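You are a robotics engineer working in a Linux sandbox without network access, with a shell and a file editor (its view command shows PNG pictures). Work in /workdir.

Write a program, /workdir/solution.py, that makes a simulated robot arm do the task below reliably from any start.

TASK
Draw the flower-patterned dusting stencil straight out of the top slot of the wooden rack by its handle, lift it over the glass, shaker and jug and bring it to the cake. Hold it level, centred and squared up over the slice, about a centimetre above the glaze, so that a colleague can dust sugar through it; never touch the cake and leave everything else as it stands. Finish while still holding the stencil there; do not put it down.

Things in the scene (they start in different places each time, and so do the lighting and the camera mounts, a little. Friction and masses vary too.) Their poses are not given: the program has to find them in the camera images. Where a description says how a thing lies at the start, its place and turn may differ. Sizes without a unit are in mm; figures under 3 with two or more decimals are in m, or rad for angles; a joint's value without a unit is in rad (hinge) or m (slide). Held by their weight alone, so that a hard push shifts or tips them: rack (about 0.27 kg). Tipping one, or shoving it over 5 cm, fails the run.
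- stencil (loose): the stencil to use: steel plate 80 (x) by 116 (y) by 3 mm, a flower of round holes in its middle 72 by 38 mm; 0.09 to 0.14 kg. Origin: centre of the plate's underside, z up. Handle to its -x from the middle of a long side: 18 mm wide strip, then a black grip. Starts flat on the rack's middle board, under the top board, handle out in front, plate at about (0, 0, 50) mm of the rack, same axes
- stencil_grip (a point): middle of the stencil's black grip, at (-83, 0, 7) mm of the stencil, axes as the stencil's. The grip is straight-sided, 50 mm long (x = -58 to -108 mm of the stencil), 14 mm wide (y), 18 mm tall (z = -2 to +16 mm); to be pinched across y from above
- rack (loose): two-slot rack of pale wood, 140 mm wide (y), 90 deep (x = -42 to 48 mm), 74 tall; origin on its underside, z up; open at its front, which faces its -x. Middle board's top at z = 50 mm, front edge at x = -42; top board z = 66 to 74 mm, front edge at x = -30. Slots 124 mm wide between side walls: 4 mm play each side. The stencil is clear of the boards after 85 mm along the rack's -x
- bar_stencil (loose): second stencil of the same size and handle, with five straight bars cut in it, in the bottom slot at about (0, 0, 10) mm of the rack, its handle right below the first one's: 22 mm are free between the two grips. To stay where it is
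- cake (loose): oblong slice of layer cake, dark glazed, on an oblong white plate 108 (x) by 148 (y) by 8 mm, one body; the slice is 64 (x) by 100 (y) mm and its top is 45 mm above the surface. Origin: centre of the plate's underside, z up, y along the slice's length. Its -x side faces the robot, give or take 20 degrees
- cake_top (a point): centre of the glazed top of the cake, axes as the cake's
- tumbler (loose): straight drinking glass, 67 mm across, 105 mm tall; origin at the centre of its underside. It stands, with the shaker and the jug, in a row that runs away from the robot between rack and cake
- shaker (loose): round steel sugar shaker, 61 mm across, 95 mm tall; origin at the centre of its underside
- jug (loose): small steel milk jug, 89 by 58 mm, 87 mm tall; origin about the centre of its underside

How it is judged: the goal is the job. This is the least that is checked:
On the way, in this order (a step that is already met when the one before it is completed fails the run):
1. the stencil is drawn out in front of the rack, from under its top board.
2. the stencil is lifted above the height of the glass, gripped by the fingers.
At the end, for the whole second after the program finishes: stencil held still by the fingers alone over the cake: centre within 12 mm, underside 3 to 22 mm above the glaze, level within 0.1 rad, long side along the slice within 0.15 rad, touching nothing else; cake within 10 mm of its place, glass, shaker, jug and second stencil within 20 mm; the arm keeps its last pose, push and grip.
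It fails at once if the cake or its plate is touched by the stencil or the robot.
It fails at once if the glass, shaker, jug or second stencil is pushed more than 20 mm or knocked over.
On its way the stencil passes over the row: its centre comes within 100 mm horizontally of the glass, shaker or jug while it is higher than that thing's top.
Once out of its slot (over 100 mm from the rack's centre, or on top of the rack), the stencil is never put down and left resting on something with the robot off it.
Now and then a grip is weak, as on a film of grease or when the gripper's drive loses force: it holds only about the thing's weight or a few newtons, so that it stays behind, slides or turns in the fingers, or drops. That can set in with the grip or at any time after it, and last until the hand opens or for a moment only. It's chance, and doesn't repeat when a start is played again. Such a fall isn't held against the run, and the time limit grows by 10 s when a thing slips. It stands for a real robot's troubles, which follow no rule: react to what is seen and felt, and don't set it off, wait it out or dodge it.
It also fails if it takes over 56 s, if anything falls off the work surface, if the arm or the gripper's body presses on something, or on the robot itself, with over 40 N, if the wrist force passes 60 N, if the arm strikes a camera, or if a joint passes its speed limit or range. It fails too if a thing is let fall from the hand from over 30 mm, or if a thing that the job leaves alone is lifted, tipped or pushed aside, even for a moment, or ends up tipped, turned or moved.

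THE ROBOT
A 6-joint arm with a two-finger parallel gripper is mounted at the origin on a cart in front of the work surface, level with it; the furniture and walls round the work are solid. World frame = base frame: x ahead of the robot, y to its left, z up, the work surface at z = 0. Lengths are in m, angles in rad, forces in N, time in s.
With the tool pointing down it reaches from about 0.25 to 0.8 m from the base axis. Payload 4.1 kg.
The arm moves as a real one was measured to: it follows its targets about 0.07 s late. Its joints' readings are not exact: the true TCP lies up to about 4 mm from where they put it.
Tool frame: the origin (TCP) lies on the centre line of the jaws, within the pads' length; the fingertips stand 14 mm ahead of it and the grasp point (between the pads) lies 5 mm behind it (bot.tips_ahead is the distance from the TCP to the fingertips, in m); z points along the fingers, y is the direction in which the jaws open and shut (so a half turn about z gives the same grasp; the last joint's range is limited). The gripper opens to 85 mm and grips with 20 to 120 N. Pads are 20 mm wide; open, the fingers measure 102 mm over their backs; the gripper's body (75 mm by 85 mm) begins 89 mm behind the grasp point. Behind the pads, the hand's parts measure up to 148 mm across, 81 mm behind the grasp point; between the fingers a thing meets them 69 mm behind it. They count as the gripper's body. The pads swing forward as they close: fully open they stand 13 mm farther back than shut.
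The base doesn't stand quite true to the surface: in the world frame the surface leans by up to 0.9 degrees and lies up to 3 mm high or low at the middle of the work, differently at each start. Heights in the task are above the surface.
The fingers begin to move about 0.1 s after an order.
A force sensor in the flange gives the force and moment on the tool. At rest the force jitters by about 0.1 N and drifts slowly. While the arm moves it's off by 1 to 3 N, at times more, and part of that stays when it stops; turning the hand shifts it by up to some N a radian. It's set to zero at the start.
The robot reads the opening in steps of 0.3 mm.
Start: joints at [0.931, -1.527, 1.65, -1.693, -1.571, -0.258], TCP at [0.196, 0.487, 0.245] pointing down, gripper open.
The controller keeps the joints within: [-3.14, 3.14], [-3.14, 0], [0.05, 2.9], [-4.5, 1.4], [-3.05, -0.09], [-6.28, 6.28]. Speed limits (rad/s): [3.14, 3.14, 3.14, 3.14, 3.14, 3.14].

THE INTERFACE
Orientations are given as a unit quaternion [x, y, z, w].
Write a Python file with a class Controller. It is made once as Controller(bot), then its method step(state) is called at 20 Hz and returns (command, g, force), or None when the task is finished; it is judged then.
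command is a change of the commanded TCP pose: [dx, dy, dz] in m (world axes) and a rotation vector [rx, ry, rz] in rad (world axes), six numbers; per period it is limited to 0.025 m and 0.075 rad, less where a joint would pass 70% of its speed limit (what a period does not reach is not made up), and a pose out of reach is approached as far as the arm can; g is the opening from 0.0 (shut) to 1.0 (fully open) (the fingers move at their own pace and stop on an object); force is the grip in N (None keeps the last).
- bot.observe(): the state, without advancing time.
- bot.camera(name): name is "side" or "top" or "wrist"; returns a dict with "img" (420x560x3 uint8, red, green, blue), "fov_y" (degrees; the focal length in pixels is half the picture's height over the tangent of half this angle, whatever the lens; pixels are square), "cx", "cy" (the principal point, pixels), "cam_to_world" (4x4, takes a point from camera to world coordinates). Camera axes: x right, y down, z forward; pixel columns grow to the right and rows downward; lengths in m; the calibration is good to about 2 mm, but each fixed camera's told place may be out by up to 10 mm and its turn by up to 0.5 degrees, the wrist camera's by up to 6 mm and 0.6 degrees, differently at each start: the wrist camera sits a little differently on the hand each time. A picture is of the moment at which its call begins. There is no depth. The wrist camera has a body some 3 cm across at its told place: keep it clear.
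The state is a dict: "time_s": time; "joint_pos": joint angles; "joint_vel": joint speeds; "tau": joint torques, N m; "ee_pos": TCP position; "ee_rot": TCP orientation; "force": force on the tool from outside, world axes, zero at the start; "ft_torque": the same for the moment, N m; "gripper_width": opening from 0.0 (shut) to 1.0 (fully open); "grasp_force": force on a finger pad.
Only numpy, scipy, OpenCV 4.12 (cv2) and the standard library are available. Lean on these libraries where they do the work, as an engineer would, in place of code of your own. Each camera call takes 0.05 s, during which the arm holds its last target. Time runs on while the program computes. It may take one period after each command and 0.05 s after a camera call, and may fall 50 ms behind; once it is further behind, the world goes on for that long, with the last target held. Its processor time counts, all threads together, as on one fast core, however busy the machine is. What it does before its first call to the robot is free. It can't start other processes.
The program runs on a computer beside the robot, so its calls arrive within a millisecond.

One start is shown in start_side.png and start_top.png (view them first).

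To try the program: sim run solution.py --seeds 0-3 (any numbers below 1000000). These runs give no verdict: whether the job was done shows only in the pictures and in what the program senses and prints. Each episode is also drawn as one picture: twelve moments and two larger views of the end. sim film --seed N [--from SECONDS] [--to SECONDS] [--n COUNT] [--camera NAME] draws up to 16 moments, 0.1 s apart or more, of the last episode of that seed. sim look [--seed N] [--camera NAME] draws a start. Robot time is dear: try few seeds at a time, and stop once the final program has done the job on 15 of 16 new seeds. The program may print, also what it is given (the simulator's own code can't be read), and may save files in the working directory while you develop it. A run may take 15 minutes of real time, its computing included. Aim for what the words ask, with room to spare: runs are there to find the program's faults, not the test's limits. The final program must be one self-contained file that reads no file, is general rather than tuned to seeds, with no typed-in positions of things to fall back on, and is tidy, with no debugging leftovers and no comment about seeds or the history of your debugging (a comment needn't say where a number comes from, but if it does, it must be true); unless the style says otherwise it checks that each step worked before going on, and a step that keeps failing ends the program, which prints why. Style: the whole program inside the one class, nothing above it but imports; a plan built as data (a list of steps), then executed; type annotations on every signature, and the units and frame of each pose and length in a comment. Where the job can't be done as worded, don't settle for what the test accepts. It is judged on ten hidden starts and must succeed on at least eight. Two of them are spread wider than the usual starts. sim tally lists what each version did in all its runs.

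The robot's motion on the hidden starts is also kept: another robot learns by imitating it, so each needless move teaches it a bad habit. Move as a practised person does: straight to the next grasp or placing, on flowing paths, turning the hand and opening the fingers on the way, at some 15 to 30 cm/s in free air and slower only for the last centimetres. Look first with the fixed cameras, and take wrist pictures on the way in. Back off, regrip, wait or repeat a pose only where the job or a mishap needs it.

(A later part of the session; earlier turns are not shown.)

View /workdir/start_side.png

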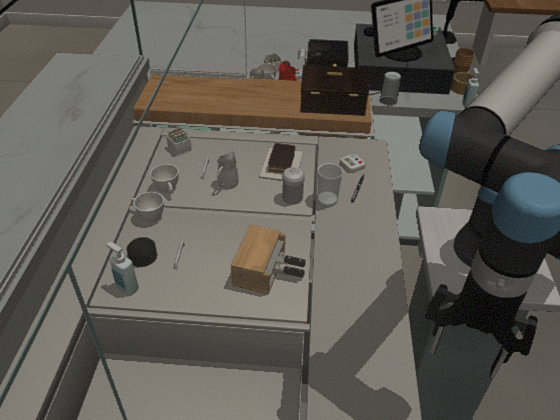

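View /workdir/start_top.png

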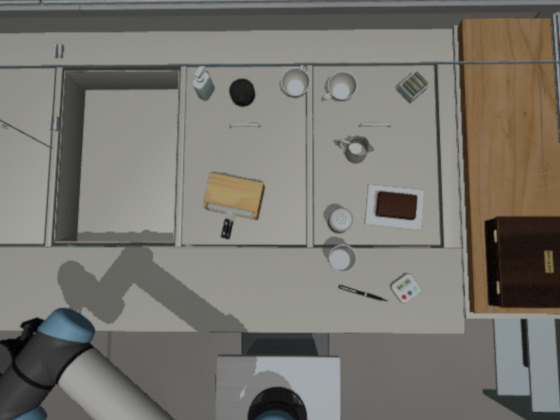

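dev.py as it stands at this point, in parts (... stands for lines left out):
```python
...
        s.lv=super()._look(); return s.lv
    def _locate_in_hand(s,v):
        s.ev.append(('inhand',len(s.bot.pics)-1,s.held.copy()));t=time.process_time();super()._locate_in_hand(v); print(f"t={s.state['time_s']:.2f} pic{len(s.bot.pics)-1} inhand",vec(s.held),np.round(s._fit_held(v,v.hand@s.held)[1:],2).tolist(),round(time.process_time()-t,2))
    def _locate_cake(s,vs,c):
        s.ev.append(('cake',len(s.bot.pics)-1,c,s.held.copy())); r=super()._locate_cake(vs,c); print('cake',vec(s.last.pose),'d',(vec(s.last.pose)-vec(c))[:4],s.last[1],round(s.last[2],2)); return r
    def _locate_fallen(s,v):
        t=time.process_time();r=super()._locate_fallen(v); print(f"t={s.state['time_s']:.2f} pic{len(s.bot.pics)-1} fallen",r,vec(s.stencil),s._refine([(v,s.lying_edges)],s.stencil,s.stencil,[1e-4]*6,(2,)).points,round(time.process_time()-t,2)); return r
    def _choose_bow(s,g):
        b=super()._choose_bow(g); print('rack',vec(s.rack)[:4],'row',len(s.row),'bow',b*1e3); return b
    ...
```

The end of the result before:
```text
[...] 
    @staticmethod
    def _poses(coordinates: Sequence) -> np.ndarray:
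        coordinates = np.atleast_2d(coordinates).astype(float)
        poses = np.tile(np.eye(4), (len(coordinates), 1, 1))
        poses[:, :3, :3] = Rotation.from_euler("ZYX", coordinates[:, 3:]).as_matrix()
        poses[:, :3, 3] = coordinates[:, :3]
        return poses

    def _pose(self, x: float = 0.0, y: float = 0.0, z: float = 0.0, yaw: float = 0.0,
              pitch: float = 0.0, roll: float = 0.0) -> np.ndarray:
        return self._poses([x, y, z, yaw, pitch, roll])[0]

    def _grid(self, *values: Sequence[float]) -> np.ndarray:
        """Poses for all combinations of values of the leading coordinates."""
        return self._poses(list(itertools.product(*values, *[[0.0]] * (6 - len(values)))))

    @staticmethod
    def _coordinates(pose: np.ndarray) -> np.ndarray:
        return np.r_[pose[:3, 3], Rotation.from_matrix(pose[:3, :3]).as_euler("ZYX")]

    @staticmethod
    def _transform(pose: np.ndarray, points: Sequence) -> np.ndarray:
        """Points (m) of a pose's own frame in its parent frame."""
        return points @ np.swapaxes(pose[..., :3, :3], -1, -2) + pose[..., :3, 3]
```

```bash
cd /workdir; cat > e6.py <<'E'
exec(open('ed.py').read())
a=s.index("    PERIOD = 0.05");b=s.index("    # RGB weights of a signal")
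s=s[:a]+'''    PERIOD = 0.05          # s
    MAX_TRIES = 4          # failures of one step that end the program

    JAW_SPAN = 0.085       # m, full opening of the jaws
    READY_GAP = 0.042      # m, opening on the way to the grip
    RELEASE_GAP = 0.020    # m, opening that just frees the grip
    LOOSE_GAP = 0.0135     # m, opening at which the surface can turn the stencil in the fingers
    GRIP_FORCE = 80.0      # N
    BUMP_FORCE = 15.0      # N, upward force that stops a descent
    PAD_CENTRE = 0.005     # m, hand z of the grasp point
    TIP_BITE = 0.0055      # m, fingertips below the middle of a grip that lies on something
    HAND_INERTIA = 0.205   # N m of pitching moment for each m/s^2 along the hand's x
    LEAST_MOMENT = 0.030   # N m, least pitching moment that the stencil's weight adds
    MOMENT_ALARM = 0.042   # N m, change of that moment which calls for a look at the stencil

    PLATE = np.array([0.083, 0.0, -0.007])  # m, grip frame: centre of the plate's underside
    FAR_EDGE = PLATE + [0.040, 0.0, 0.0]    # m, grip frame: middle of the edge opposite the handle
    PLATE_HALF = (0.040, 0.058)             # m, half sizes of the plate along x and y
    SLOT_HEIGHT = 0.050    # m, rack z of the middle board's top
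    RACK_HEIGHT = 0.074    # m, rack z of the top board's top
    SLOT_LIFT = 0.006      # m, how far the stencil is raised off its board while it is drawn
    SLOT_CLEAR = 0.085     # m along the rack's -x, after which it is clear of the boards
    DRAW = 0.110           # m along the rack's -x, how far it is drawn
    ROW_HEIGHT = 0.105     # m above the surface, the tallest thing in the row
    CARRY_HEIGHT = 0.190   # m above the surface, of the grip in free travel
    CAKE_HEIGHT = 0.045    # m above the surface
    DUSTING_GAP = 0.012    # m, from the glaze to the stencil's underside
    CAKE_VIEW = 0.155      # m from the carried plate along the hand's y, where the cake shows well
    MAX_TILT = 0.6         # rad, most that the hand leans from upright

    AREA = (0.25, -0.60, 0.62, 1.15)  # m, world: least x, least y, x size, y size of the search
    REACH = (0.32, 0.76)   # m from the base axis, where things are within easy reach
    FORWARD_LIMIT = 0.62   # m, world x of the raised TCP that keeps the wrist off the sneeze guard

'''+s[b:]
s=s.replace("self.STROKE","self.JAW_SPAN").replace("edge in the pictures","edge in the picture")
a=s.index("        self.clock = 0.0 ");b=s.index("        self.program = ")
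s=s[:a]+'''        self.clock = 0.0                            # s, motion clock: runs only with the commands
        self.aim = self._coordinates(self._hand())  # hand's world coordinates once the strokes end
        self.commanded = self.aim.copy()            # the same, of the last target sent
        self.strokes: list[Controller.Stroke] = []
        self.gap = self.JAW_SPAN                    # m, opening ordered

        self.mount = np.eye(4)           # wrist camera's pose, hand frame
        self.rack = np.eye(4)            # world frame; its z is taken as the surface's
        self.cake = np.eye(4)            # world frame
        self.row = np.zeros((0, 2))      # m, world x and y of glass, shaker and jug
        self.clutter = np.zeros((1, 1))  # map of AREA in 5 mm cells: where the surface is not plain
        self.stencil = np.eye(4)         # grip frame in the world, where last seen lying
        self.held = np.eye(4)            # grip frame in the hand frame
        self.cake_seen = False           # measured from the wrist
        self.row_crossed = False

        self.track: deque = deque(maxlen=3)        # times (s) and TCP positions (m, world)
        self.moments: deque = deque(maxlen=4)      # N m about the hand's y, less the hand's own part
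        self.bare_moment = 0.0                     # N m, the same just before the pads touch
        self.usual_moment: Optional[float] = None  # N m, the same while the hold is good
        self.jolted_until = 0.0                    # s, a picture's pause spoils the moment until then
'''+s[b:]
rep('''            "regrip": [''','''            "reclose": [step("let go", self._let_go), *take],
            "regrip": [''')
rep('''        for height, doubt in ((0.175, 0.030), (0.115, 0.003)):  # m: of the TCP, of the rack's place
            while self._height() > height:
                yield
            view = self._look()
            self._locate_rack(view, doubt)
            self._locate_in_slot(view, 0.004)
            self._move(self._grasp_pose(), 0.1, 0.22, 0.22)
''','''        while self._height() > 0.175:
            yield
        self._locate_rack(self._look(), 0.030)
        self.stencil = self._in_slot(0.0, 0.0)
        self._move(self._grasp_pose(), 0.1, 0.22, 0.22)
        while self._height() > 0.115:
            yield
        view = self._look()
        self._locate_rack(view, 0.003)
        self._locate_in_slot(view, 0.004)
        self._move(self._grasp_pose(), 0.1, 0.2, 0.2)
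''')
rep('''    def _grip(self) -> Iterator[None]:
''','''    def _grip(self) -> Iterator[None]:
        """Closes the fingers on the grip."""
''')
rep('''        self.held = np.linalg.inv(self._hand()) @ self.stencil
''','''        if self._grip_is_weak():
            raise self.Setback("reclose", "the grip is weak")
        self.held = np.linalg.inv(self._hand()) @ self.stencil
''')
s=s.replace('self.state["grasp_force"] < 0.5 * self.GRIP_FORCE','self._grip_is_weak()')
rep('''    def _watch(self)''','''    def _grip_is_weak(self) -> bool:
        return self.state["grasp_force"] < 0.5 * self.GRIP_FORCE

    def _watch(self)''')
rep('''        self._move(self._hand_for(self._in_slot(self._drawn(), self.SLOT_LIFT)), 0.05, 0.15, 0.15)
''','''        start = self._drawn()
        self._move(self._hand_for(self._in_slot(start, self.SLOT_LIFT)), 0.05, 0.15, 0.15)
''')
rep("while self._drawn() < 0.022 and","while self._drawn() < start + 0.022 and")
rep('''        x, y, _, yaw, _, _ = self._coordinates(self._poses(self.aim)[0] @ self.held)
        if not self._can_level():
            raise self.Setback("assess", "the stencil sits badly in the fingers")
''','''        if not self._can_level():
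            raise self.Setback("assess", "the stencil sits badly in the fingers")
        x, y, _, yaw, _, _ = self._coordinates(self._poses(self.aim)[0] @ self.held)
''')
rep('''        self._move(self._hand_for(self._over_cake(self.DUSTING_GAP)), 0.16, 0.4, 0.85)
''','''        wanted = self._over_cake(self.DUSTING_GAP)
        self._move(self._hand_for(wanted), 0.16, 0.4, 0.85)
''')
rep('''        wanted = self._over_cake(self.DUSTING_GAP)
        error''','''        error''')
rep('''"no glaze shows through the holes")
''','''"no glaze shows through the holes")
        if not self._rivets_show(view):
            print("The grip's rivets do not show: the stencil may be upside down.")
''')
rep('''    def _back_off(self) -> Iterator[None]:
''','''    def _let_go(self) -> Iterator[None]:
        """Frees the lying stencil's grip for a fresh hold."""
        yield from self._open(self.RELEASE_GAP)

    def _back_off(self) -> Iterator[None]:
        """Goes back up for a fresh approach."""
''')
rep('''        edge = self.PLATE + [self.PLATE_HALF[0], 0, 0]  # m, grip frame: the plate's far edge
''','')
rep('''        arm = self._transform(touch @ self.held, edge) - touch[:3, 3]  # m, world: TCP to the edge
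        touch[:3, 3] = self._transform(spot, edge) - arm''','''        arm = self._transform(touch @ self.held, self.FAR_EDGE) - touch[:3, 3]  # m, world
        touch[:3, 3] = self._transform(spot, self.FAR_EDGE) - arm''')
rep('''        flat = self._pose(z=0.005) @''','''        # Down until the far edge is about to touch; flat and touch are hand poses, world frame.
        flat = self._pose(z=0.005) @''')
a=s.index("        self._find_in_fingers()\n        grip = self._hand()");b=s.index("    def _find(self)")
s=s[:a]+'''        # The handle sinks to the surface as the pads part, and they follow it.
        self._find_in_fingers()
        grip = self._hand() @ self.held
        edge = self._pose(*self._transform(grip, self.FAR_EDGE), self._coordinates(grip)[3])
        self.stencil = self._pose(z=0.002) @ edge @ self._pose(*-self.FAR_EDGE)
        grasp = self._grasp_pose()
        self._move(self._pose(z=grasp[2, 3] - self.aim[2]) @ flat, 0.05, 0.1, 0.1)
        self._move(grasp, 0.1, 0.2, 0.15)
        yield from self._let_go()

'''+s[b:]
rep('''    def _find_in_fingers(self) -> None:
''','''    def _find_in_fingers(self) -> None:
        """Measures the stencil in the fingers afresh, provided that it is still there."""
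''')
rep('''    def _has_grip(self) -> bool:
''','''    def _has_grip(self) -> bool:
        """Whether the opening is that of pads pressed on the 14 mm grip."""
''')
rep('''            miss = np.hypot(np.maximum(np.abs(ahead + 0.025) - 0.04, 0), np.abs(aside) - self.CAKE_VIEW)
''','''            beyond = np.maximum(np.abs(ahead + 0.025) - 0.04, 0)  # m, out of the picture's frame
            miss = np.hypot(beyond, np.abs(aside) - self.CAKE_VIEW)
''')
rep('''        paths = self._transform(hands @ self.held, self.PLATE)[:, :2] + 4 * s * (1 - s) * bows[:, None]
        legs = np.linalg.norm(np.diff(paths, axis=1), axis=2)
        cost = legs.sum(axis=1) + 0.3 * np.linalg.norm(bows, axis=1)
        farthest = (hands[:, 0, 3] + (4 * s * (1 - s)).T * bows[:, :1]).max(axis=1)  # m, TCP's world x
''','''        swings = 4 * s * (1 - s) * bows[:, None]
        paths = self._transform(hands @ self.held, self.PLATE)[:, :2] + swings  # m, world x and y
        legs = np.linalg.norm(np.diff(paths, axis=1), axis=2)
        cost = legs.sum(axis=1) + 0.3 * np.linalg.norm(bows, axis=1)
        farthest = (hands[:, 0, 3] + swings[..., 0]).max(axis=1)  # m, the TCP's world x
''')
a=s.index("        footprint = self._rectangle(");b=s.index("        best = np.unravel_index(cost")
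s=s[:a]+'''        footprint = self._rectangle(cell, 0.0, (-0.045, 0.145, 0.075), 0.15)  # m, grip frame
        crowding = cv2.filter2D(100.0 * taken + self.clutter, -1, footprint / footprint.sum())
        awkward = (np.hypot(x, y) < self.REACH[0]) | (x > self.FORWARD_LIMIT - 0.06)
        cost = 5 * crowding + np.hypot(x - self.aim[0], y - self.aim[1]) + 100 * awkward
'''+s[b:]
rep("self._plan_view(top, 0.074, cell)","self._plan_view(top, self.RACK_HEIGHT, cell)")
rep('''        return self._not_behind(view, grip, edges, self.rack @ self._pose(0.02, 0, 0.074), (0.052, 0.08))''',
'''        board = self.rack @ self._pose(0.02, 0, self.RACK_HEIGHT)
        return self._not_behind(view, grip, edges, board, (0.052, 0.08))''')
meth('_refine','''
    def _refine(self, view: View, edges: np.ndarray, start: np.ndarray, prior: np.ndarray,
                doubt: Sequence[float], reaches: Sequence[int] = (6, 3, 2)) -> Fit:
        """Fits a model's world pose to a picture's edges by reweighted least squares.

        doubt is the spread of the pose about the prior, as coordinates in the model's frame.
        The edges are matched anew for each of the reaches (pixels)."""
        x = self._coordinates(np.linalg.inv(prior) @ start) / doubt
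        nudges = np.vstack([np.zeros(6), 1e-3 * np.eye(6)])
        for reach in reaches:
            pose = prior @ self._poses(x * doubt)[0]
            shown = self._in_sight(view, pose, edges)
            if not len(shown):
                return self.Fit(pose, 0, 0.0)
            points, pixels, normals = self._match(view, pose, shown, reach)
            for _ in range(3):
                poses = prior @ self._poses((x + nudges) * doubt)
                errors = ((self._project(view, poses, points) - pixels) * normals).sum(axis=-1)
                jacobian = (errors[1:] - errors[0]) / 1e-3
                weighted = jacobian / (1 + (4 * errors[0] / reach) ** 2)
                x = x - np.linalg.solve(weighted @ jacobian.T + np.eye(6), weighted @ errors[0] + x)
        inliers = int((np.abs(errors[0]) < 1).sum())
        return self.Fit(prior @ self._poses(x * doubt)[0], inliers, inliers / len(shown))
''')
meth('_support','')
meth('_search','''
    def _search(self, view: View, edges: np.ndarray, poses: np.ndarray, slack: float) -> np.ndarray:
        """The world pose that puts a model's points within slack (pixels) of the most edge."""
        pixels, normals = self._project_edges(view, poses, edges)
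        inside, outside = (self._sample(view, pixels + k * normals) for k in (-slack, slack))
        return poses[np.clip(self._contrast(inside - outside, edges[:, 9:12]), 0, 30).sum(axis=1).argmax()]
''')
s=s.replace("self._refine([(view, self.pad_edges)],","self._refine(view, self.pad_edges,").replace("self._refine([(view, edges)],","self._refine(view, edges,")
rep('''        start = self._search(view, self._in_sight(view, self.rack, self.rack_edges),
                             self.rack @ self._grid(shifts, shifts, [0], [-0.04, 0, 0.04]), 3)
        fit = self._refine([(view, self.rack_edges)], start, self.rack, [0.02, 0.02, 0.01, 0.05, 0.003, 0.003])
''','''        poses = self.rack @ self._grid(shifts, shifts, [0], [-0.04, 0, 0.04])
        start = self._search(view, self.rack_edges, poses, 3)
        fit = self._refine(view, self.rack_edges, start, self.rack, [0.02, 0.02, 0.01, 0.05, 0.003, 0.003])
''')
rep('''        fit = self._refine([(view, self.slot_edges)], start, start, [0.003, 0.002, 1e-4, 0.02, 1e-4, 1e-4], (3, 2))
''','''        flat = [0.003, 0.002, 1e-4, 0.02, 1e-4, 1e-4]  # m and rad: it can only shift and turn on its board
        fit = self._refine(view, self.slot_edges, start, start, flat, (3, 2))
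''')
rep('''        return self._refine([(view, self._clear_of_rack(view, start, self.stencil_edges))], start, start,
                            [0.004, 0.001, 0.003, 0.005, 0.08, 0.002], (4, 3, 2))''','''        edges = self._clear_of_rack(view, start, self.stencil_edges)
        return self._refine(view, edges, start, start, [0.004, 0.001, 0.003, 0.005, 0.08, 0.002], (4, 3, 2))''')
rep('''        narrow = cv2.morphologyEx(shade, cv2.MORPH_BLACKHAT, cv2.getStructuringElement(cv2.MORPH_ELLIPSE, (13, 13)))
''','''        disc = cv2.getStructuringElement(cv2.MORPH_ELLIPSE, (13, 13))
        narrow = cv2.morphologyEx(shade, cv2.MORPH_BLACKHAT, disc)
''')
rep('''        leans = self._grid([0], [-0.002, 0.002], [0], [-0.05, 0, 0.05], np.arange(-0.25, 0.51, 0.125), [-0.25, 0, 0.25])
''','''        leans = self._grid([0], [-0.002, 0.002], [0], [-0.05, 0, 0.05],
                           np.arange(-0.25, 0.51, 0.125), [-0.25, 0, 0.25])
        heights = (0.009, 0.033, 0.057)  # m above the surface, of the grip's middle
''')
rep("(0.0, np.pi), (0.009, 0.033, 0.057)):","(0.0, np.pi), heights):")
rep('''        glaze, stencil = self.cake @ self._pose(z=self.CAKE_HEIGHT), view.hand @ self.held @ self._pose(*self.PLATE)
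        edges = np.vstack([self.slice_edges, self._not_behind(view, self.cake, self.dish_edges, glaze, (0.039, 0.057))])
''','''        glaze = self.cake @ self._pose(z=self.CAKE_HEIGHT)
        stencil = view.hand @ self.held @ self._pose(*self.PLATE)
        dish = self._not_behind(view, self.cake, self.dish_edges, glaze, (0.039, 0.057))
        edges = np.vstack([self.slice_edges, dish])
''')
meth('_glaze_shows','''
    def _glaze_shows(self, view: View) -> bool:
        """Whether the holes of the held stencil look darker than the steel beside them."""
        steel = self._brightness(view, self.holes + [0.007, 0, 0])
        return np.median(self._brightness(view, self.holes)) < 0.85 * steel.max()

    def _rivets_show(self, view: View) -> bool:
        """Whether the rivets, which only the top of the grip has, stand out from it."""
        beside = self._brightness(view, self.rivets + [0.006, 0, 0])
        return (self._brightness(view, self.rivets) - beside).max() > 8

    def _brightness(self, view: View, points: np.ndarray) -> np.ndarray:
        """A picture's green values at points (m, grip frame) of the held stencil."""
        return self._sample(view, self._project(view, view.hand @ self.held, points)[None])[0, :, 1]
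''')
rep('''        rivets = np.vstack([self._circle((x, 0, 16), 2.9, self.BRIGHT) for x in (-70, -96)])
''','''        rivets = np.vstack([self._circle(centre, 2.9, self.BRIGHT) for centre in self.RIVETS])
''')
rep('''+ self.PLATE  # m, grip frame

    @staticmethod
    def _line''','''+ self.PLATE  # m, grip frame
        self.rivets = np.array(self.RIVETS) / 1000 + self.PLATE        # m, grip frame

    @staticmethod
    def _line''')
rep('''(12.5, 26.5, 2.9))
''','''(12.5, 26.5, 2.9))
    RIVETS = ((-70, 0, 16), (-96, 0, 16))  # mm, stencil frame
''')
rep("The sizes below are in mm; rounded edges show a little inside them.","Sizes here are in mm and are those of the outlines as pictured.")
rep('''        self.slice_edges = np.vstack([self._outline(-32, 32, 51, 39.5, self.DARK, 16, self.RIM),  # cake frame
                                      self._outline(''','''        self.slice_edges = np.vstack([  # cake frame
            self._outline(-32, 32, 51, 39.5, self.DARK, 16, self.RIM),
            self._outline(''')
rep('''    def _project_edges(self, view: View, poses: np.ndarray, edges: np.ndarray) ->''','''    def _project_edges(self, view: View, poses: np.ndarray,
                       edges: np.ndarray) ->''')
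rep('''        along, out = (self._project(view, poses, edges[:, :3] + 0.001 * edges[:, k:k + 3]) - pixels for k in (3, 6))''','''        along, out = (self._project(view, poses, edges[:, :3] + 0.001 * direction) - pixels
                      for direction in (edges[:, 3:6], edges[:, 6:9]))''')
rep('''        return np.where(tones.any(axis=-1), (difference * tones).sum(axis=-1), np.abs(difference).max(axis=-1))''','''        signed = (difference * tones).sum(axis=-1)
        return np.where(tones.any(axis=-1), signed, np.abs(difference).max(axis=-1))''')
save()
d=open('dev.py').read()
d=d.replace("def _locate_cake(s,vs,c):\n        ","def _locate_cake(s,v):\n        c=s.cake.copy();").replace("_locate_cake(vs,c)","_locate_cake(v)").replace("s._refine([(v,s.lying_edges)],","s._refine(v,s.lying_edges,")
open('dev.py','w').write(d)
E
python3 e6.py; awk 'length>110{print FNR": "length}' solution.py; sed -n '/- the remedies/,/def _locate_fallen/p' solution.py
```

```text
    # ------------------------------------------------------------------ the remedies

    def _let_go(self) -> Iterator[None]:
        """Frees the lying stencil's grip for a fresh hold."""
        yield from self._open(self.RELEASE_GAP)

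    def _back_off(self) -> Iterator[None]:
        """Goes back up for a fresh approach."""
        self._move(self._at_height(self._poses(self.aim)[0], self.CARRY_HEIGHT + 0.01), 0.2)
        yield from self._finish(early=0.2)

    def _slide_back(self) -> Iterator[None]:
        """Returns the stencil to its board, opens the hand and lines it up with the grip again."""
        if self._has_grip():
            self._move(self._hand_for(self._in_slot(self._drawn(), 0.003)), 0.05, 0.12, 0.12)
            self._move(self._hand_for(self._in_slot(0.0, 0.002)), 0.1, 0.3, 0.3)
            yield from self._finish(early=0.05)
        yield from self._open(self.READY_GAP)
        self._locate_in_slot(self._look(), 0.03)
        self._move(self._grasp_pose(), 0.1, 0.15, 0.15)
        yield from self._finish(early=0.1)

    def _assess(self) -> Iterator[None]:
        """Sees how the stencil has come to rest in the fingers, if it has, and picks the cure."""
        self.gap, self.usual_moment = 0.0, None
        if self._height() < self.ROW_HEIGHT and self._within_rack(self._hand() @ self.held, 0.13):
            yield from self._finish(early=-0.1)
            drawn = self._drawn()
            if self._has_grip():
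                self._locate_in_hand(self._look())
            if drawn < 0.078 or self._within_rack(self._hand() @ self.held, 0.078):
                raise self.Setback("regrip", "the stencil still lies over its board")
        if self._has_grip():
            self._move(self._at_height(self._poses(self.aim)[0], self.ROW_HEIGHT + 0.15), 0.22, 0.25)
        while self._time_left() > 0 and self._has_grip():
            yield
        self._find_in_fingers()
        if not self._can_level() or self._grip_is_weak():
            raise self.Setback("reseat", "the stencil cannot be held level like this")

    def _lay_flat(self) -> Iterator[None]:
        """Pivots the stencil flat on a free patch of the surface and loosens the fingers on it."""
        self.stencil = spot = self._free_spot()
        # Leaning the hand keeps the stencil from meeting the surface edge-on.
        lean = np.clip(self._sag() - 1.0, 0.0, self.MAX_TILT)
        self._move(self._at_height(spot @ self._pose(x=0.06, pitch=-lean), self._height()), 0.22)
        yield from self._finish(early=0.1)
        self._find_in_fingers()

        # Down until the far edge is about to touch; flat and touch are hand poses, world frame.
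        flat = self._pose(z=0.005) @ self._grasp_pose()
        touch = self._poses(self.aim)[0]
        arm = self._transform(touch @ self.held, self.FAR_EDGE) - touch[:3, 3]  # m, world
        touch[:3, 3] = self._transform(spot, self.FAR_EDGE) - arm + [0, 0, 0.002]
        touch[2, 3] = max(touch[2, 3], flat[2, 3])
        self._move(touch, 0.16, 0.3, 0.7)
        yield from self._descend("assess", early=0.15)
        # Back and down on an arc about that edge; the hand comes upright in the second half.
        self.gap = self.LOOSE_GAP
        sweep = np.arctan2(-arm[2], arm[0])
        bow = np.cross([0, 1, 0], flat[:3, 3] - touch[:3, 3]) * np.tan(sweep / 4) / 2
        self._move(flat @ self._pose(pitch=-lean), 0.13, 0.4, 0.5, bow)
        yield from self._descend("assess", early=1.05)
        self._move(flat, 0.13, 0.3, 0.3)
        yield from self._descend("assess", early=-0.05)

        # The handle sinks to the surface as the pads part, and they follow it.
        self._find_in_fingers()
        grip = self._hand() @ self.held
        edge = self._pose(*self._transform(grip, self.FAR_EDGE), self._coordinates(grip)[3])
        self.stencil = self._pose(z=0.002) @ edge @ self._pose(*-self.FAR_EDGE)
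        grasp = self._grasp_pose()
        self._move(self._pose(z=grasp[2, 3] - self.aim[2]) @ flat, 0.05, 0.1, 0.1)
        self._move(grasp, 0.1, 0.2, 0.15)
        yield from self._let_go()

    def _find(self) -> Iterator[None]:
        """Looks for a stencil that has left the fingers, from above the place where it did."""
        x, y, _, yaw, _, _ = self.aim
        yield from self._open(self.READY_GAP)
        # m: along the hand's x, and above the surface
        for ahead, height in ((0.0, 0.22), (0.08, 0.28), (-0.13, 0.28)):
            place = self._pose(x, y, yaw=yaw) @ self._pose(x=ahead)
            place[0, 3] = min(place[0, 3], self.FORWARD_LIMIT)
            self._move(self._at_height(place, height), 0.22)
            yield from self._finish(early=0.05)
            if self._locate_fallen(self._look()):
                return
        raise self.Setback("fetch", "the stencil is nowhere to be seen")

    def _fetch(self) -> Iterator[None]:
        """Comes down round the grip of a stencil that lies wherever it fell."""
        self._move(self._at_height(self._grasp_pose(), self.ROW_HEIGHT + 0.05), 0.22)
        yield from self._finish(early=0.05)
        if not self._locate_fallen(self._look()):
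            raise self.Setback("fetch", "the stencil is not where it was seen")
        self._move(self._at_height(self._grasp_pose(), self._height()), 0.1, 0.2, 0.2)
        self._move(self._grasp_pose(), 0.14, 0.4, 0.7)
        yield from self._descend("fetch")

    # ------------------------------------------------------------------ watching the grip

    def _sense(self, state: dict) -> None:
        """Takes in a state and works out the moment with which the load pitches the hand."""
        self.state = state
        self.track.append((state["time_s"], np.array(state["ee_pos"])))
        times, places = map(np.array, zip(*self.track))
        if len(times) == 3 and times[0] > self.jolted_until:
            speeds = np.diff(places, axis=0) / np.diff(times)[:, None]
            acceleration = (speeds[1] - speeds[0]) / self.PERIOD + [0, 0, 9.81]
            forward, left = self._hand()[:3, :2].T
            self.moments.append(left @ state["ft_torque"] - self.HAND_INERTIA * forward @ acceleration)

    def _has_grip(self) -> bool:
        """Whether the opening is that of pads pressed on the 14 mm grip."""
        return 0.005 < self.state["gripper_width"] * self.JAW_SPAN < 0.017

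    def _grip_is_weak(self) -> bool:
        return self.state["grasp_force"] < 0.5 * self.GRIP_FORCE

    def _watch(self) -> Iterator[None]:
        """Lets one period pass; checks the grip's force and the stencil's load on the hand."""
        yield
        if not self._has_grip():
            raise self.Setback("assess", "the stencil has left the fingers")
        if self._grip_is_weak():
            raise self.Setback("assess", "the grip has lost its force")
        if self.usual_moment is not None and len(self.moments) == self.moments.maxlen:
            change = np.mean(self.moments) - self.usual_moment
            self.usual_moment += 0.08 * change  # follows the sensor's drift
            if abs(change) > self.MOMENT_ALARM:
                self.usual_moment += 0.7 * change
                self._confirm_hold()

    def _confirm_hold(self) -> View:
        """Takes a wrist picture, in which the stencil must sit in the fingers as it did."""
        if self.usual_moment is None and self.moments:
            self.usual_moment = float(np.mean(self.moments))
        view = self._look()
        believed = view.hand @ self.held
        fit = self._fit_held(view, believed)
        moved = self._transform(fit.pose, self.PLATE) - self._transform(believed, self.PLATE)
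        # A slip lets the plate sink, whereas the closing pads tip it up a little.
        sink = 0.0015 if self._within_rack(believed) else 0.003  # m
        if fit.share < 0.25 or np.linalg.norm(moved[:2]) > 0.003 or not -sink < moved[2] < 0.006:
            raise self.Setback("assess", "the stencil has slipped in the fingers")
        self.held = np.linalg.inv(view.hand) @ fit.pose
        return view

    def _find_in_fingers(self) -> None:
        """Measures the stencil in the fingers afresh, provided that it is still there."""
        if not self._has_grip():
            raise self.Setback("fetch", "the stencil has dropped")
        self._locate_in_hand(self._look())

    def _sag(self) -> float:
        """The angle (rad) by which the held stencil points below the hand's x."""
        return np.arctan2(-self.held[2, 0], self.held[0, 0])

    def _can_level(self) -> bool:
        """Whether the pads are well on the grip and leaning the hand can level the stencil."""
        pads = self._transform(np.linalg.inv(self.held), [0, 0, self.PAD_CENTRE])  # m, grip frame
        return abs(self._sag()) < self.MAX_TILT and abs(pads[0]) < 0.024

    # ------------------------------------------------------------------ places

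    def _hand(self) -> np.ndarray:
        """The hand's pose as the joints read it, world frame."""
        pose = np.eye(4)
        pose[:3, :3] = Rotation.from_quat(self.state["ee_rot"]).as_matrix() * [1, -1, -1]
        pose[:3, 3] = self.state["ee_pos"]
        return pose

    def _height(self) -> float:
        """The TCP's height above the surface, m."""
        return self.state["ee_pos"][2] - self.rack[2, 3]

    def _at_height(self, pose: np.ndarray, height: float) -> np.ndarray:
        """A world pose moved straight up or down to a height (m) above the surface."""
        return self._pose(z=self.rack[2, 3] + height - pose[2, 3]) @ pose

    def _plate(self) -> np.ndarray:
        """The centre of the held plate's underside, m, world frame."""
        return self._transform(self._hand() @ self.held, self.PLATE)

    def _drawn(self) -> float:
        """How far the held stencil is out of its place along the rack's -x, m."""
        return -self._transform(np.linalg.inv(self.rack), self._plate())[0]

    def _within_rack(self, grip: np.ndarray, drawn: float = SLOT_CLEAR) -> bool:
        """Whether a stencil's grip frame (world) is in line with its slot, drawn less than so many m."""
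        x, y, z = self._transform(np.linalg.inv(self.rack) @ grip, self.PLATE)
        return -drawn < x < 0.02 and abs(y) < 0.02 and 0.035 < z < 0.07

    def _at_home(self, grip: np.ndarray) -> bool:
        """Whether a stencil with this grip frame (world) lies flat on the middle board."""
        return self._within_rack(grip, 0.035) and abs(self._coordinates(grip)[4]) < 0.05

    def _in_slot(self, drawn: float, raised: float) -> np.ndarray:
        """The grip frame (world) of a stencil drawn out and raised off its board by so many m."""
        return self.rack @ self._pose(*([-drawn, 0, self.SLOT_HEIGHT + raised] - self.PLATE))

    def _over_cake(self, gap: float) -> np.ndarray:
        """The grip frame (world) of a stencil squared up a gap (m) above the glaze."""
        return self.cake @ self._pose(*([0, 0, self.CAKE_HEIGHT + gap] - self.PLATE))

    def _hand_for(self, grip: np.ndarray) -> np.ndarray:
        """The hand pose that puts the held stencil's grip frame at a pose; both world frame."""
        return grip @ np.linalg.inv(self.held)

    def _grasp_pose(self) -> np.ndarray:
        """The upright hand pose (world) with the pads round the lying stencil's grip."""
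        x, y, z, yaw, _, _ = self._coordinates(self.stencil)
        above = -self.PAD_CENTRE if self._at_home(self.stencil) else self.bot.tips_ahead - self.TIP_BITE
        return self._pose(x, y, z + above, yaw)

    def _choose_bow(self, goal: np.ndarray) -> np.ndarray:
        """The bow (m, world) of the shortest carry that passes over the row and shows the cake."""
        offsets = np.arange(-0.18, 0.181, 0.015)
        bows = np.array(list(itertools.product(offsets, offsets)))
        s = np.linspace(0, 1, 40)[:, None]
        hands = self._poses(self.aim + s * (self._coordinates(goal) - self.aim))
        swings = 4 * s * (1 - s) * bows[:, None]
        paths = self._transform(hands @ self.held, self.PLATE)[:, :2] + swings  # m, world x and y
        legs = np.linalg.norm(np.diff(paths, axis=1), axis=2)
        cost = legs.sum(axis=1) + 0.3 * np.linalg.norm(bows, axis=1)
        farthest = (hands[:, 0, 3] + swings[..., 0]).max(axis=1)  # m, the TCP's world x
        cost += 100 * np.maximum(farthest - self.FORWARD_LIMIT, 0)
        if not self.row_crossed:
            nearest = np.linalg.norm(paths[:, :, None] - self.row, axis=3).min(axis=(1, 2))
            cost += 20 * np.maximum(nearest - 0.045, 0)
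        if not self.cake_seen:
            ahead, aside = np.einsum("bsi,sij->jbs", self.cake[:2, 3] - paths, hands[:, :2, :2])
            beyond = np.maximum(np.abs(ahead + 0.025) - 0.04, 0)  # m, out of the picture's frame
            miss = np.hypot(beyond, np.abs(aside) - self.CAKE_VIEW)
            cost += 10 * np.maximum(miss.min(axis=1) - 0.008, 0)
        return np.r_[bows[cost.argmin()], 0.0]

    def _free_spot(self) -> np.ndarray:
        """The grip frame (world) of the stencil lying on the nearest patch with room round it."""
        cell = 0.005  # m
        x, y = self._cells(self.clutter.shape, cell)
        taken = (np.hypot(x, y) > self.REACH[1]) | (x < self.AREA[0] + 0.03)
        discs = [(self.cake[:2, 3], 0.10), (self.rack[:2, 3], 0.09), *((p, 0.06) for p in self.row),
                 (self._in_slot(0.0, 0.0)[:2, 3], 0.035)]
        for (cx, cy), radius in discs:
            taken |= np.hypot(x - cx, y - cy) < radius
        footprint = self._rectangle(cell, 0.0, (-0.045, 0.145, 0.075), 0.15)  # m, grip frame
        crowding = cv2.filter2D(100.0 * taken + self.clutter, -1, footprint / footprint.sum())
        awkward = (np.hypot(x, y) < self.REACH[0]) | (x > self.FORWARD_LIMIT - 0.06)
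        cost = 5 * crowding + np.hypot(x - self.aim[0], y - self.aim[1]) + 100 * awkward
        best = np.unravel_index(cost.argmin(), cost.shape)
        return self._pose(x[best], y[best], self.rack[2, 3] - self.PLATE[2])

    # ------------------------------------------------------------------ motion

    def _move(self, hand: np.ndarray, speed: float, rise: float = 0.35, fall: float = 0.45,
              bow: Sequence[float] = (0.0, 0.0, 0.0)) -> None:
        """Starts a stroke to a hand pose (world) at a speed in m/s, bowed by a world vector (m)."""
        goal = self._coordinates(hand)
        delta, bow = goal - self.aim, np.r_[bow, 0, 0, 0]
        s = np.linspace(0.15, 0.85, 8)[:, None]
        length = np.linalg.norm((delta + 4 * (1 - 2 * s) * bow)[:, :3], axis=1).max()
        cruise = max(length / speed, np.abs(delta[3:]).sum() / 1.0)  # turns at up to 1 rad/s
        duration = max(cruise + (rise + fall) / 2, rise + fall)
        self.strokes.append(self.Stroke(self.clock, duration, rise, fall, delta, bow))
        self.aim = goal

    def _target(self, time: float) -> np.ndarray:
        """The hand's world coordinates at a time of the motion clock."""
        def ramp(t: float, span: float) -> float:
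            return (t - span / np.pi * np.sin(np.pi * t / span)) / 2 if t < span else t - span / 2

        target = self.aim.copy()
        for start, duration, rise, fall, delta, bow in self.strokes:
            t, whole = np.clip(time - start, 0, duration), duration - (rise + fall) / 2
            s = ramp(t, rise) / whole if t < duration - fall else 1 - ramp(duration - t, fall) / whole
            target += 4 * s * (1 - s) * bow - (1 - s) * delta
        return target

    def _brake(self) -> None:
        """Replaces all strokes by a short stop."""
        span, here = 0.15, self._target(self.clock)  # s; world coordinates
        delta = (here - self._target(self.clock - 0.01)) / 0.01 * span / 2
        self.strokes = [self.Stroke(self.clock, span, 0.0, span, delta, np.zeros(6))]
        self.aim = here + delta

    def _time_left(self) -> float:
        return max((s.start + s.duration for s in self.strokes), default=0.0) - self.clock

    def _finish(self, early: float = 0.0, watch: bool = False) -> Iterator[None]:
        """Runs until so many s before the strokes end."""
        while self._time_left() > early + 1e-6:
            if watch:
                yield from self._watch()
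            else:
                yield

    def _descend(self, remedy: str, early: float = 0.12) -> Iterator[None]:
        """Runs a descent until so many s before its end, and recoils if it meets something."""
        free = self.state["force"][2]
        while self._time_left() > early:
            yield
            if self.state["force"][2] - free > self.BUMP_FORCE:
                self.strokes, self.aim = [], self._coordinates(self._pose(z=0.003) @ self._hand())
                raise self.Setback(remedy, "the hand met something on the way down")

    def _open(self, gap: float) -> Iterator[None]:
        """Opens the jaws to a gap, m."""
        self.gap = gap
        deadline = self.clock + 0.8
        while self.state["gripper_width"] * self.JAW_SPAN < 0.8 * gap and self.clock < deadline:
            yield

    # ------------------------------------------------------------------ overhead search

    def _find_rack_and_cake(self, top: View) -> None:
        cell = 0.004  # m
        red, _, blue = self._plan_view(top, self.RACK_HEIGHT, cell).transpose(2, 0, 1)
        warmth = (red - blue) / (red + blue + 10)
        wood = np.clip((warmth - np.median(warmth) - 0.03) / 0.08, 0, 1) * (red > 0.6 * np.median(red))
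        racks = self._find_rectangles(wood, cell, (-0.030, 0.048, 0.070), 60, 1)
        red, green, _ = self._plan_view(top, self.CAKE_HEIGHT, cell).transpose(2, 0, 1)
        redness = (red - green) / (red + green + 10)
        glaze = (np.clip((0.85 - green / np.median(green)) / 0.25, 0, 1)
                 * np.clip((redness - np.median(redness)) / 0.04, 0, 1))
        cakes = self._find_rectangles(glaze, cell, (-0.032, 0.032, 0.050), 60, 1)
        if not racks or not cakes:
            raise self.Setback("survey", f"the overhead camera shows no {'cake' if racks else 'rack'}")
        self.rack, self.cake = racks[0], cakes[0]

    def _find_rectangles(self, mask: np.ndarray, cell: float, size: tuple[float, float, float],
                         degrees: int, count: int) -> list[np.ndarray]:
        """World poses of the rectangles that a map of AREA fills most and surrounds least."""
        larger = np.add(size, [-4 * cell, 4 * cell, 4 * cell])
        extent = np.hypot(larger[1], larger[2])
        yaws = np.radians(np.arange(-degrees, degrees + 1, 5))
        scores = []
        for yaw in yaws:
            inside = self._rectangle(cell, yaw, size, extent)
            around = self._rectangle(cell, yaw, larger, extent) - inside
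            kernel = inside / inside.sum() - around / around.sum()
            scores.append(cv2.filter2D(mask.astype(np.float32), -1, kernel))
        x, y = self._cells(mask.shape, cell)
        return [self._pose(x[at], y[at], yaw=yaws[np.argmax([score[at] for score in scores])])
                for at in self._peaks(np.max(scores, axis=0), 0.4, 0.03 / cell, count)]

    @staticmethod
    def _peaks(scores: np.ndarray, least: float, spacing: float, count: int) -> list[tuple[int, int]]:
        """Row and column of a map's highest peaks, some cells apart."""
        scores, peaks = scores.astype(np.float32), []
        while len(peaks) < count and scores.max() > least:
            column, row = cv2.minMaxLoc(scores)[3]
            cv2.circle(scores, (column, row), round(spacing), 0.0, -1)
            peaks.append((row, column))
        return peaks

    def _find_row(self, top: View) -> None:
        """Finds glass, shaker and jug as the roundest things between the rack and the cake."""
        cell = 0.0025  # m
        shade = np.log(self._plan_view(top, 0.095, cell).mean(axis=2) + 10)
        slope = (cv2.Sobel(shade, -1, 0, 1) + 1j * cv2.Sobel(shade, -1, 1, 0)) / 8
        direction = slope ** 2 / (np.abs(slope) ** 2 + 0.012 ** 2)  # alike for rise and fall
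        u, v = np.mgrid[-15:16, -15:16] * cell
        ring = (np.hypot(u, v) > 0.018) & (np.hypot(u, v) < 0.037)
        radial = ring * np.exp(2j * np.arctan2(v, u)) / ring.sum()
        roundness = (cv2.filter2D(direction.real.copy(), -1, radial.real.copy())
                     + cv2.filter2D(direction.imag.copy(), -1, radial.imag.copy()))
        x, y = self._cells(shade.shape, cell)
        low, high = sorted((self.rack[1, 3], self.cake[1, 3]))
        roundness *= (y > low) & (y < high) & (np.hypot(x, y) < self.REACH[1])
        # Unlike a shadow, a thing has a spot that is brighter than its surroundings.
        spot = cv2.getStructuringElement(cv2.MORPH_ELLIPSE, (13, 13))
        roundness *= cv2.dilate(shade, spot) > cv2.blur(shade, (61, 61))
        for pose in (self.rack, self.cake, self._in_slot(0.0, 0.0)):
            roundness *= np.hypot(x - pose[0, 3], y - pose[1, 3]) > 0.07
        row = [(x[at], y[at]) for at in self._peaks(roundness, 0.33, 0.07 / cell, 3)]
        if not row:
            raise self.Setback("survey", "the overhead camera does not show the row")
        self.row = np.array(row)
        surface = self._plan_view(top, 0.0, 0.005).astype(np.uint8)
        self.clutter = cv2.absdiff(surface, cv2.medianBlur(surface, 21)).max(axis=2) > 25

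    def _plan_view(self, view: View, height: float, cell: float) -> np.ndarray:
        """A picture laid on AREA at a world z (m); rows run along x, columns along y."""
        x, y, x_size, y_size = self.AREA
        to_pixels = view.projection @ [[0, cell, x], [cell, 0, y], [0, 0, height], [0, 0, 1]]
        return cv2.warpPerspective(view.image, to_pixels, (int(y_size / cell), int(x_size / cell)),
                                   flags=cv2.INTER_LINEAR | cv2.WARP_INVERSE_MAP)

    def _cells(self, shape: tuple[int, int], cell: float) -> tuple[np.ndarray, np.ndarray]:
        """World x and y (m) of each cell of a map of AREA."""
        rows, columns = np.indices(shape)
        return self.AREA[0] + rows * cell, self.AREA[1] + columns * cell

    @staticmethod
    def _rectangle(cell: float, yaw: float, size: Sequence[float], extent: float) -> np.ndarray:
        """A filter kernel reaching out to extent (m) that holds a turned rectangle.

        size is the rectangle's least x, greatest x and half y, m."""
        back, front, half = size
        cells = int(extent / cell) + 1
        x, y = np.mgrid[-cells:cells + 1, -cells:cells + 1] * cell
        u, v = np.cos(yaw) * x + np.sin(yaw) * y, np.cos(yaw) * y - np.sin(yaw) * x
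        depth = np.minimum(np.minimum(u - back, front - u), half - np.abs(v))
        return np.clip(depth / cell + 0.5, 0, 1).astype(np.float32)

    # ------------------------------------------------------------------ wrist measurements

    def _calibrate_wrist(self) -> None:
        """Corrects the wrist camera's told mount so that the open pads show where they are."""
        hand = self._hand()
        view = self._view(self.bot.camera("wrist"))
        shifts = np.arange(-0.009, 0.0091, 0.001)
        start = self._search(view, self.pad_edges, hand @ self._grid(shifts, shifts, shifts[5::4]), 2)
        fit = self._refine(view, self.pad_edges, start, hand, [0.004] * 3 + [0.005] * 3)
        if fit.share < 0.6:
            raise self.Setback("survey", "the wrist camera does not show the fingers")
        self.mount = np.linalg.inv(fit.pose) @ view.camera

    def _locate_rack(self, view: View, doubt: float) -> None:
        """Measures the rack from its top board, searching a distance (m) round its believed place."""
        shifts = np.arange(-doubt, doubt + 1e-4, 0.003)
        poses = self.rack @ self._grid(shifts, shifts, [0], [-0.04, 0, 0.04])
        start = self._search(view, self.rack_edges, poses, 3)
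        fit = self._refine(view, self.rack_edges, start, self.rack, [0.02, 0.02, 0.01, 0.05, 0.003, 0.003])
        if fit.points < 25 or fit.share < 0.7:
            raise self.Setback("reach", "the wrist camera does not make out the rack")
        # The overhead camera is out by about as much at the cake and the row as at the rack.
        shift = fit.pose[:3, 3] - self.rack[:3, 3]
        self.rack, self.cake, self.row = fit.pose, self._pose(*shift) @ self.cake, self.row + shift[:2]

    def _locate_in_slot(self, view: View, doubt: float) -> None:
        """Measures the stencil lying on its board, up to a distance (m) out of its place."""
        home = self._in_slot(0.0, 0.0)
        poses = home @ self._grid(np.arange(-doubt, 0.0041, 0.001), [-0.002, 0, 0.002])
        start = self._search(view, self.slot_edges, poses, 2)
        flat = [0.003, 0.002, 1e-4, 0.02, 1e-4, 1e-4]  # m and rad: it can only shift and turn on its board
        fit = self._refine(view, self.slot_edges, start, start, flat, (3, 2))
        if fit.share < 0.4:
            raise self.Setback("fetch", "the stencil is not seen in its slot")
        self.stencil = fit.pose

    def _fit_held(self, view: View, start: np.ndarray) -> Fit:
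        """Refines a held stencil's grip frame (world); flat pads let it slide and pitch only."""
        edges = self._clear_of_rack(view, start, self.stencil_edges)
        return self._refine(view, edges, start, start, [0.004, 0.001, 0.003, 0.005, 0.08, 0.002], (4, 3, 2))

    def _clear_of_rack(self, view: View, grip: np.ndarray, edges: np.ndarray) -> np.ndarray:
        """The edge points of a stencil (grip frame in the world) that the top board does not hide."""
        if not self._within_rack(grip):
            return edges
        board = self.rack @ self._pose(0.02, 0, self.RACK_HEIGHT)
        return self._not_behind(view, grip, edges, board, (0.052, 0.08))

    def _locate_in_hand(self, view: View) -> None:
        """Measures how the stencil sits between the pads, trying all slides and turns if need be."""
        believed = view.hand @ self.held
        best = self._fit_held(view, believed)
        if best.share < 0.62:
            slides = self._grid(np.arange(-0.024, 0.0331, 0.003), [0], np.arange(-0.018, 0.0061, 0.003))
            for sag in np.arange(-0.36, 0.2 if self._within_rack(believed, 0.07) else 2.3, 0.12):
                turns = self._grid([0], [0], [self.PAD_CENTRE], [0], sag + np.array([-0.04, 0, 0.04]))
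                poses = (view.hand @ turns[:, None] @ slides).reshape(-1, 4, 4)
                edges = self._clear_of_rack(view, believed, self.stencil_edges)
                fit = self._fit_held(view, self._search(view, edges[::2], poses, 3))
                best = fit if fit.merit > best.merit else best
        if best.share < 0.3:
            raise self.Setback("assess", "the stencil is not made out in the fingers")
        self.held = np.linalg.inv(view.hand) @ best.pose

    def _locate_fallen(self, view: View) -> bool:
```

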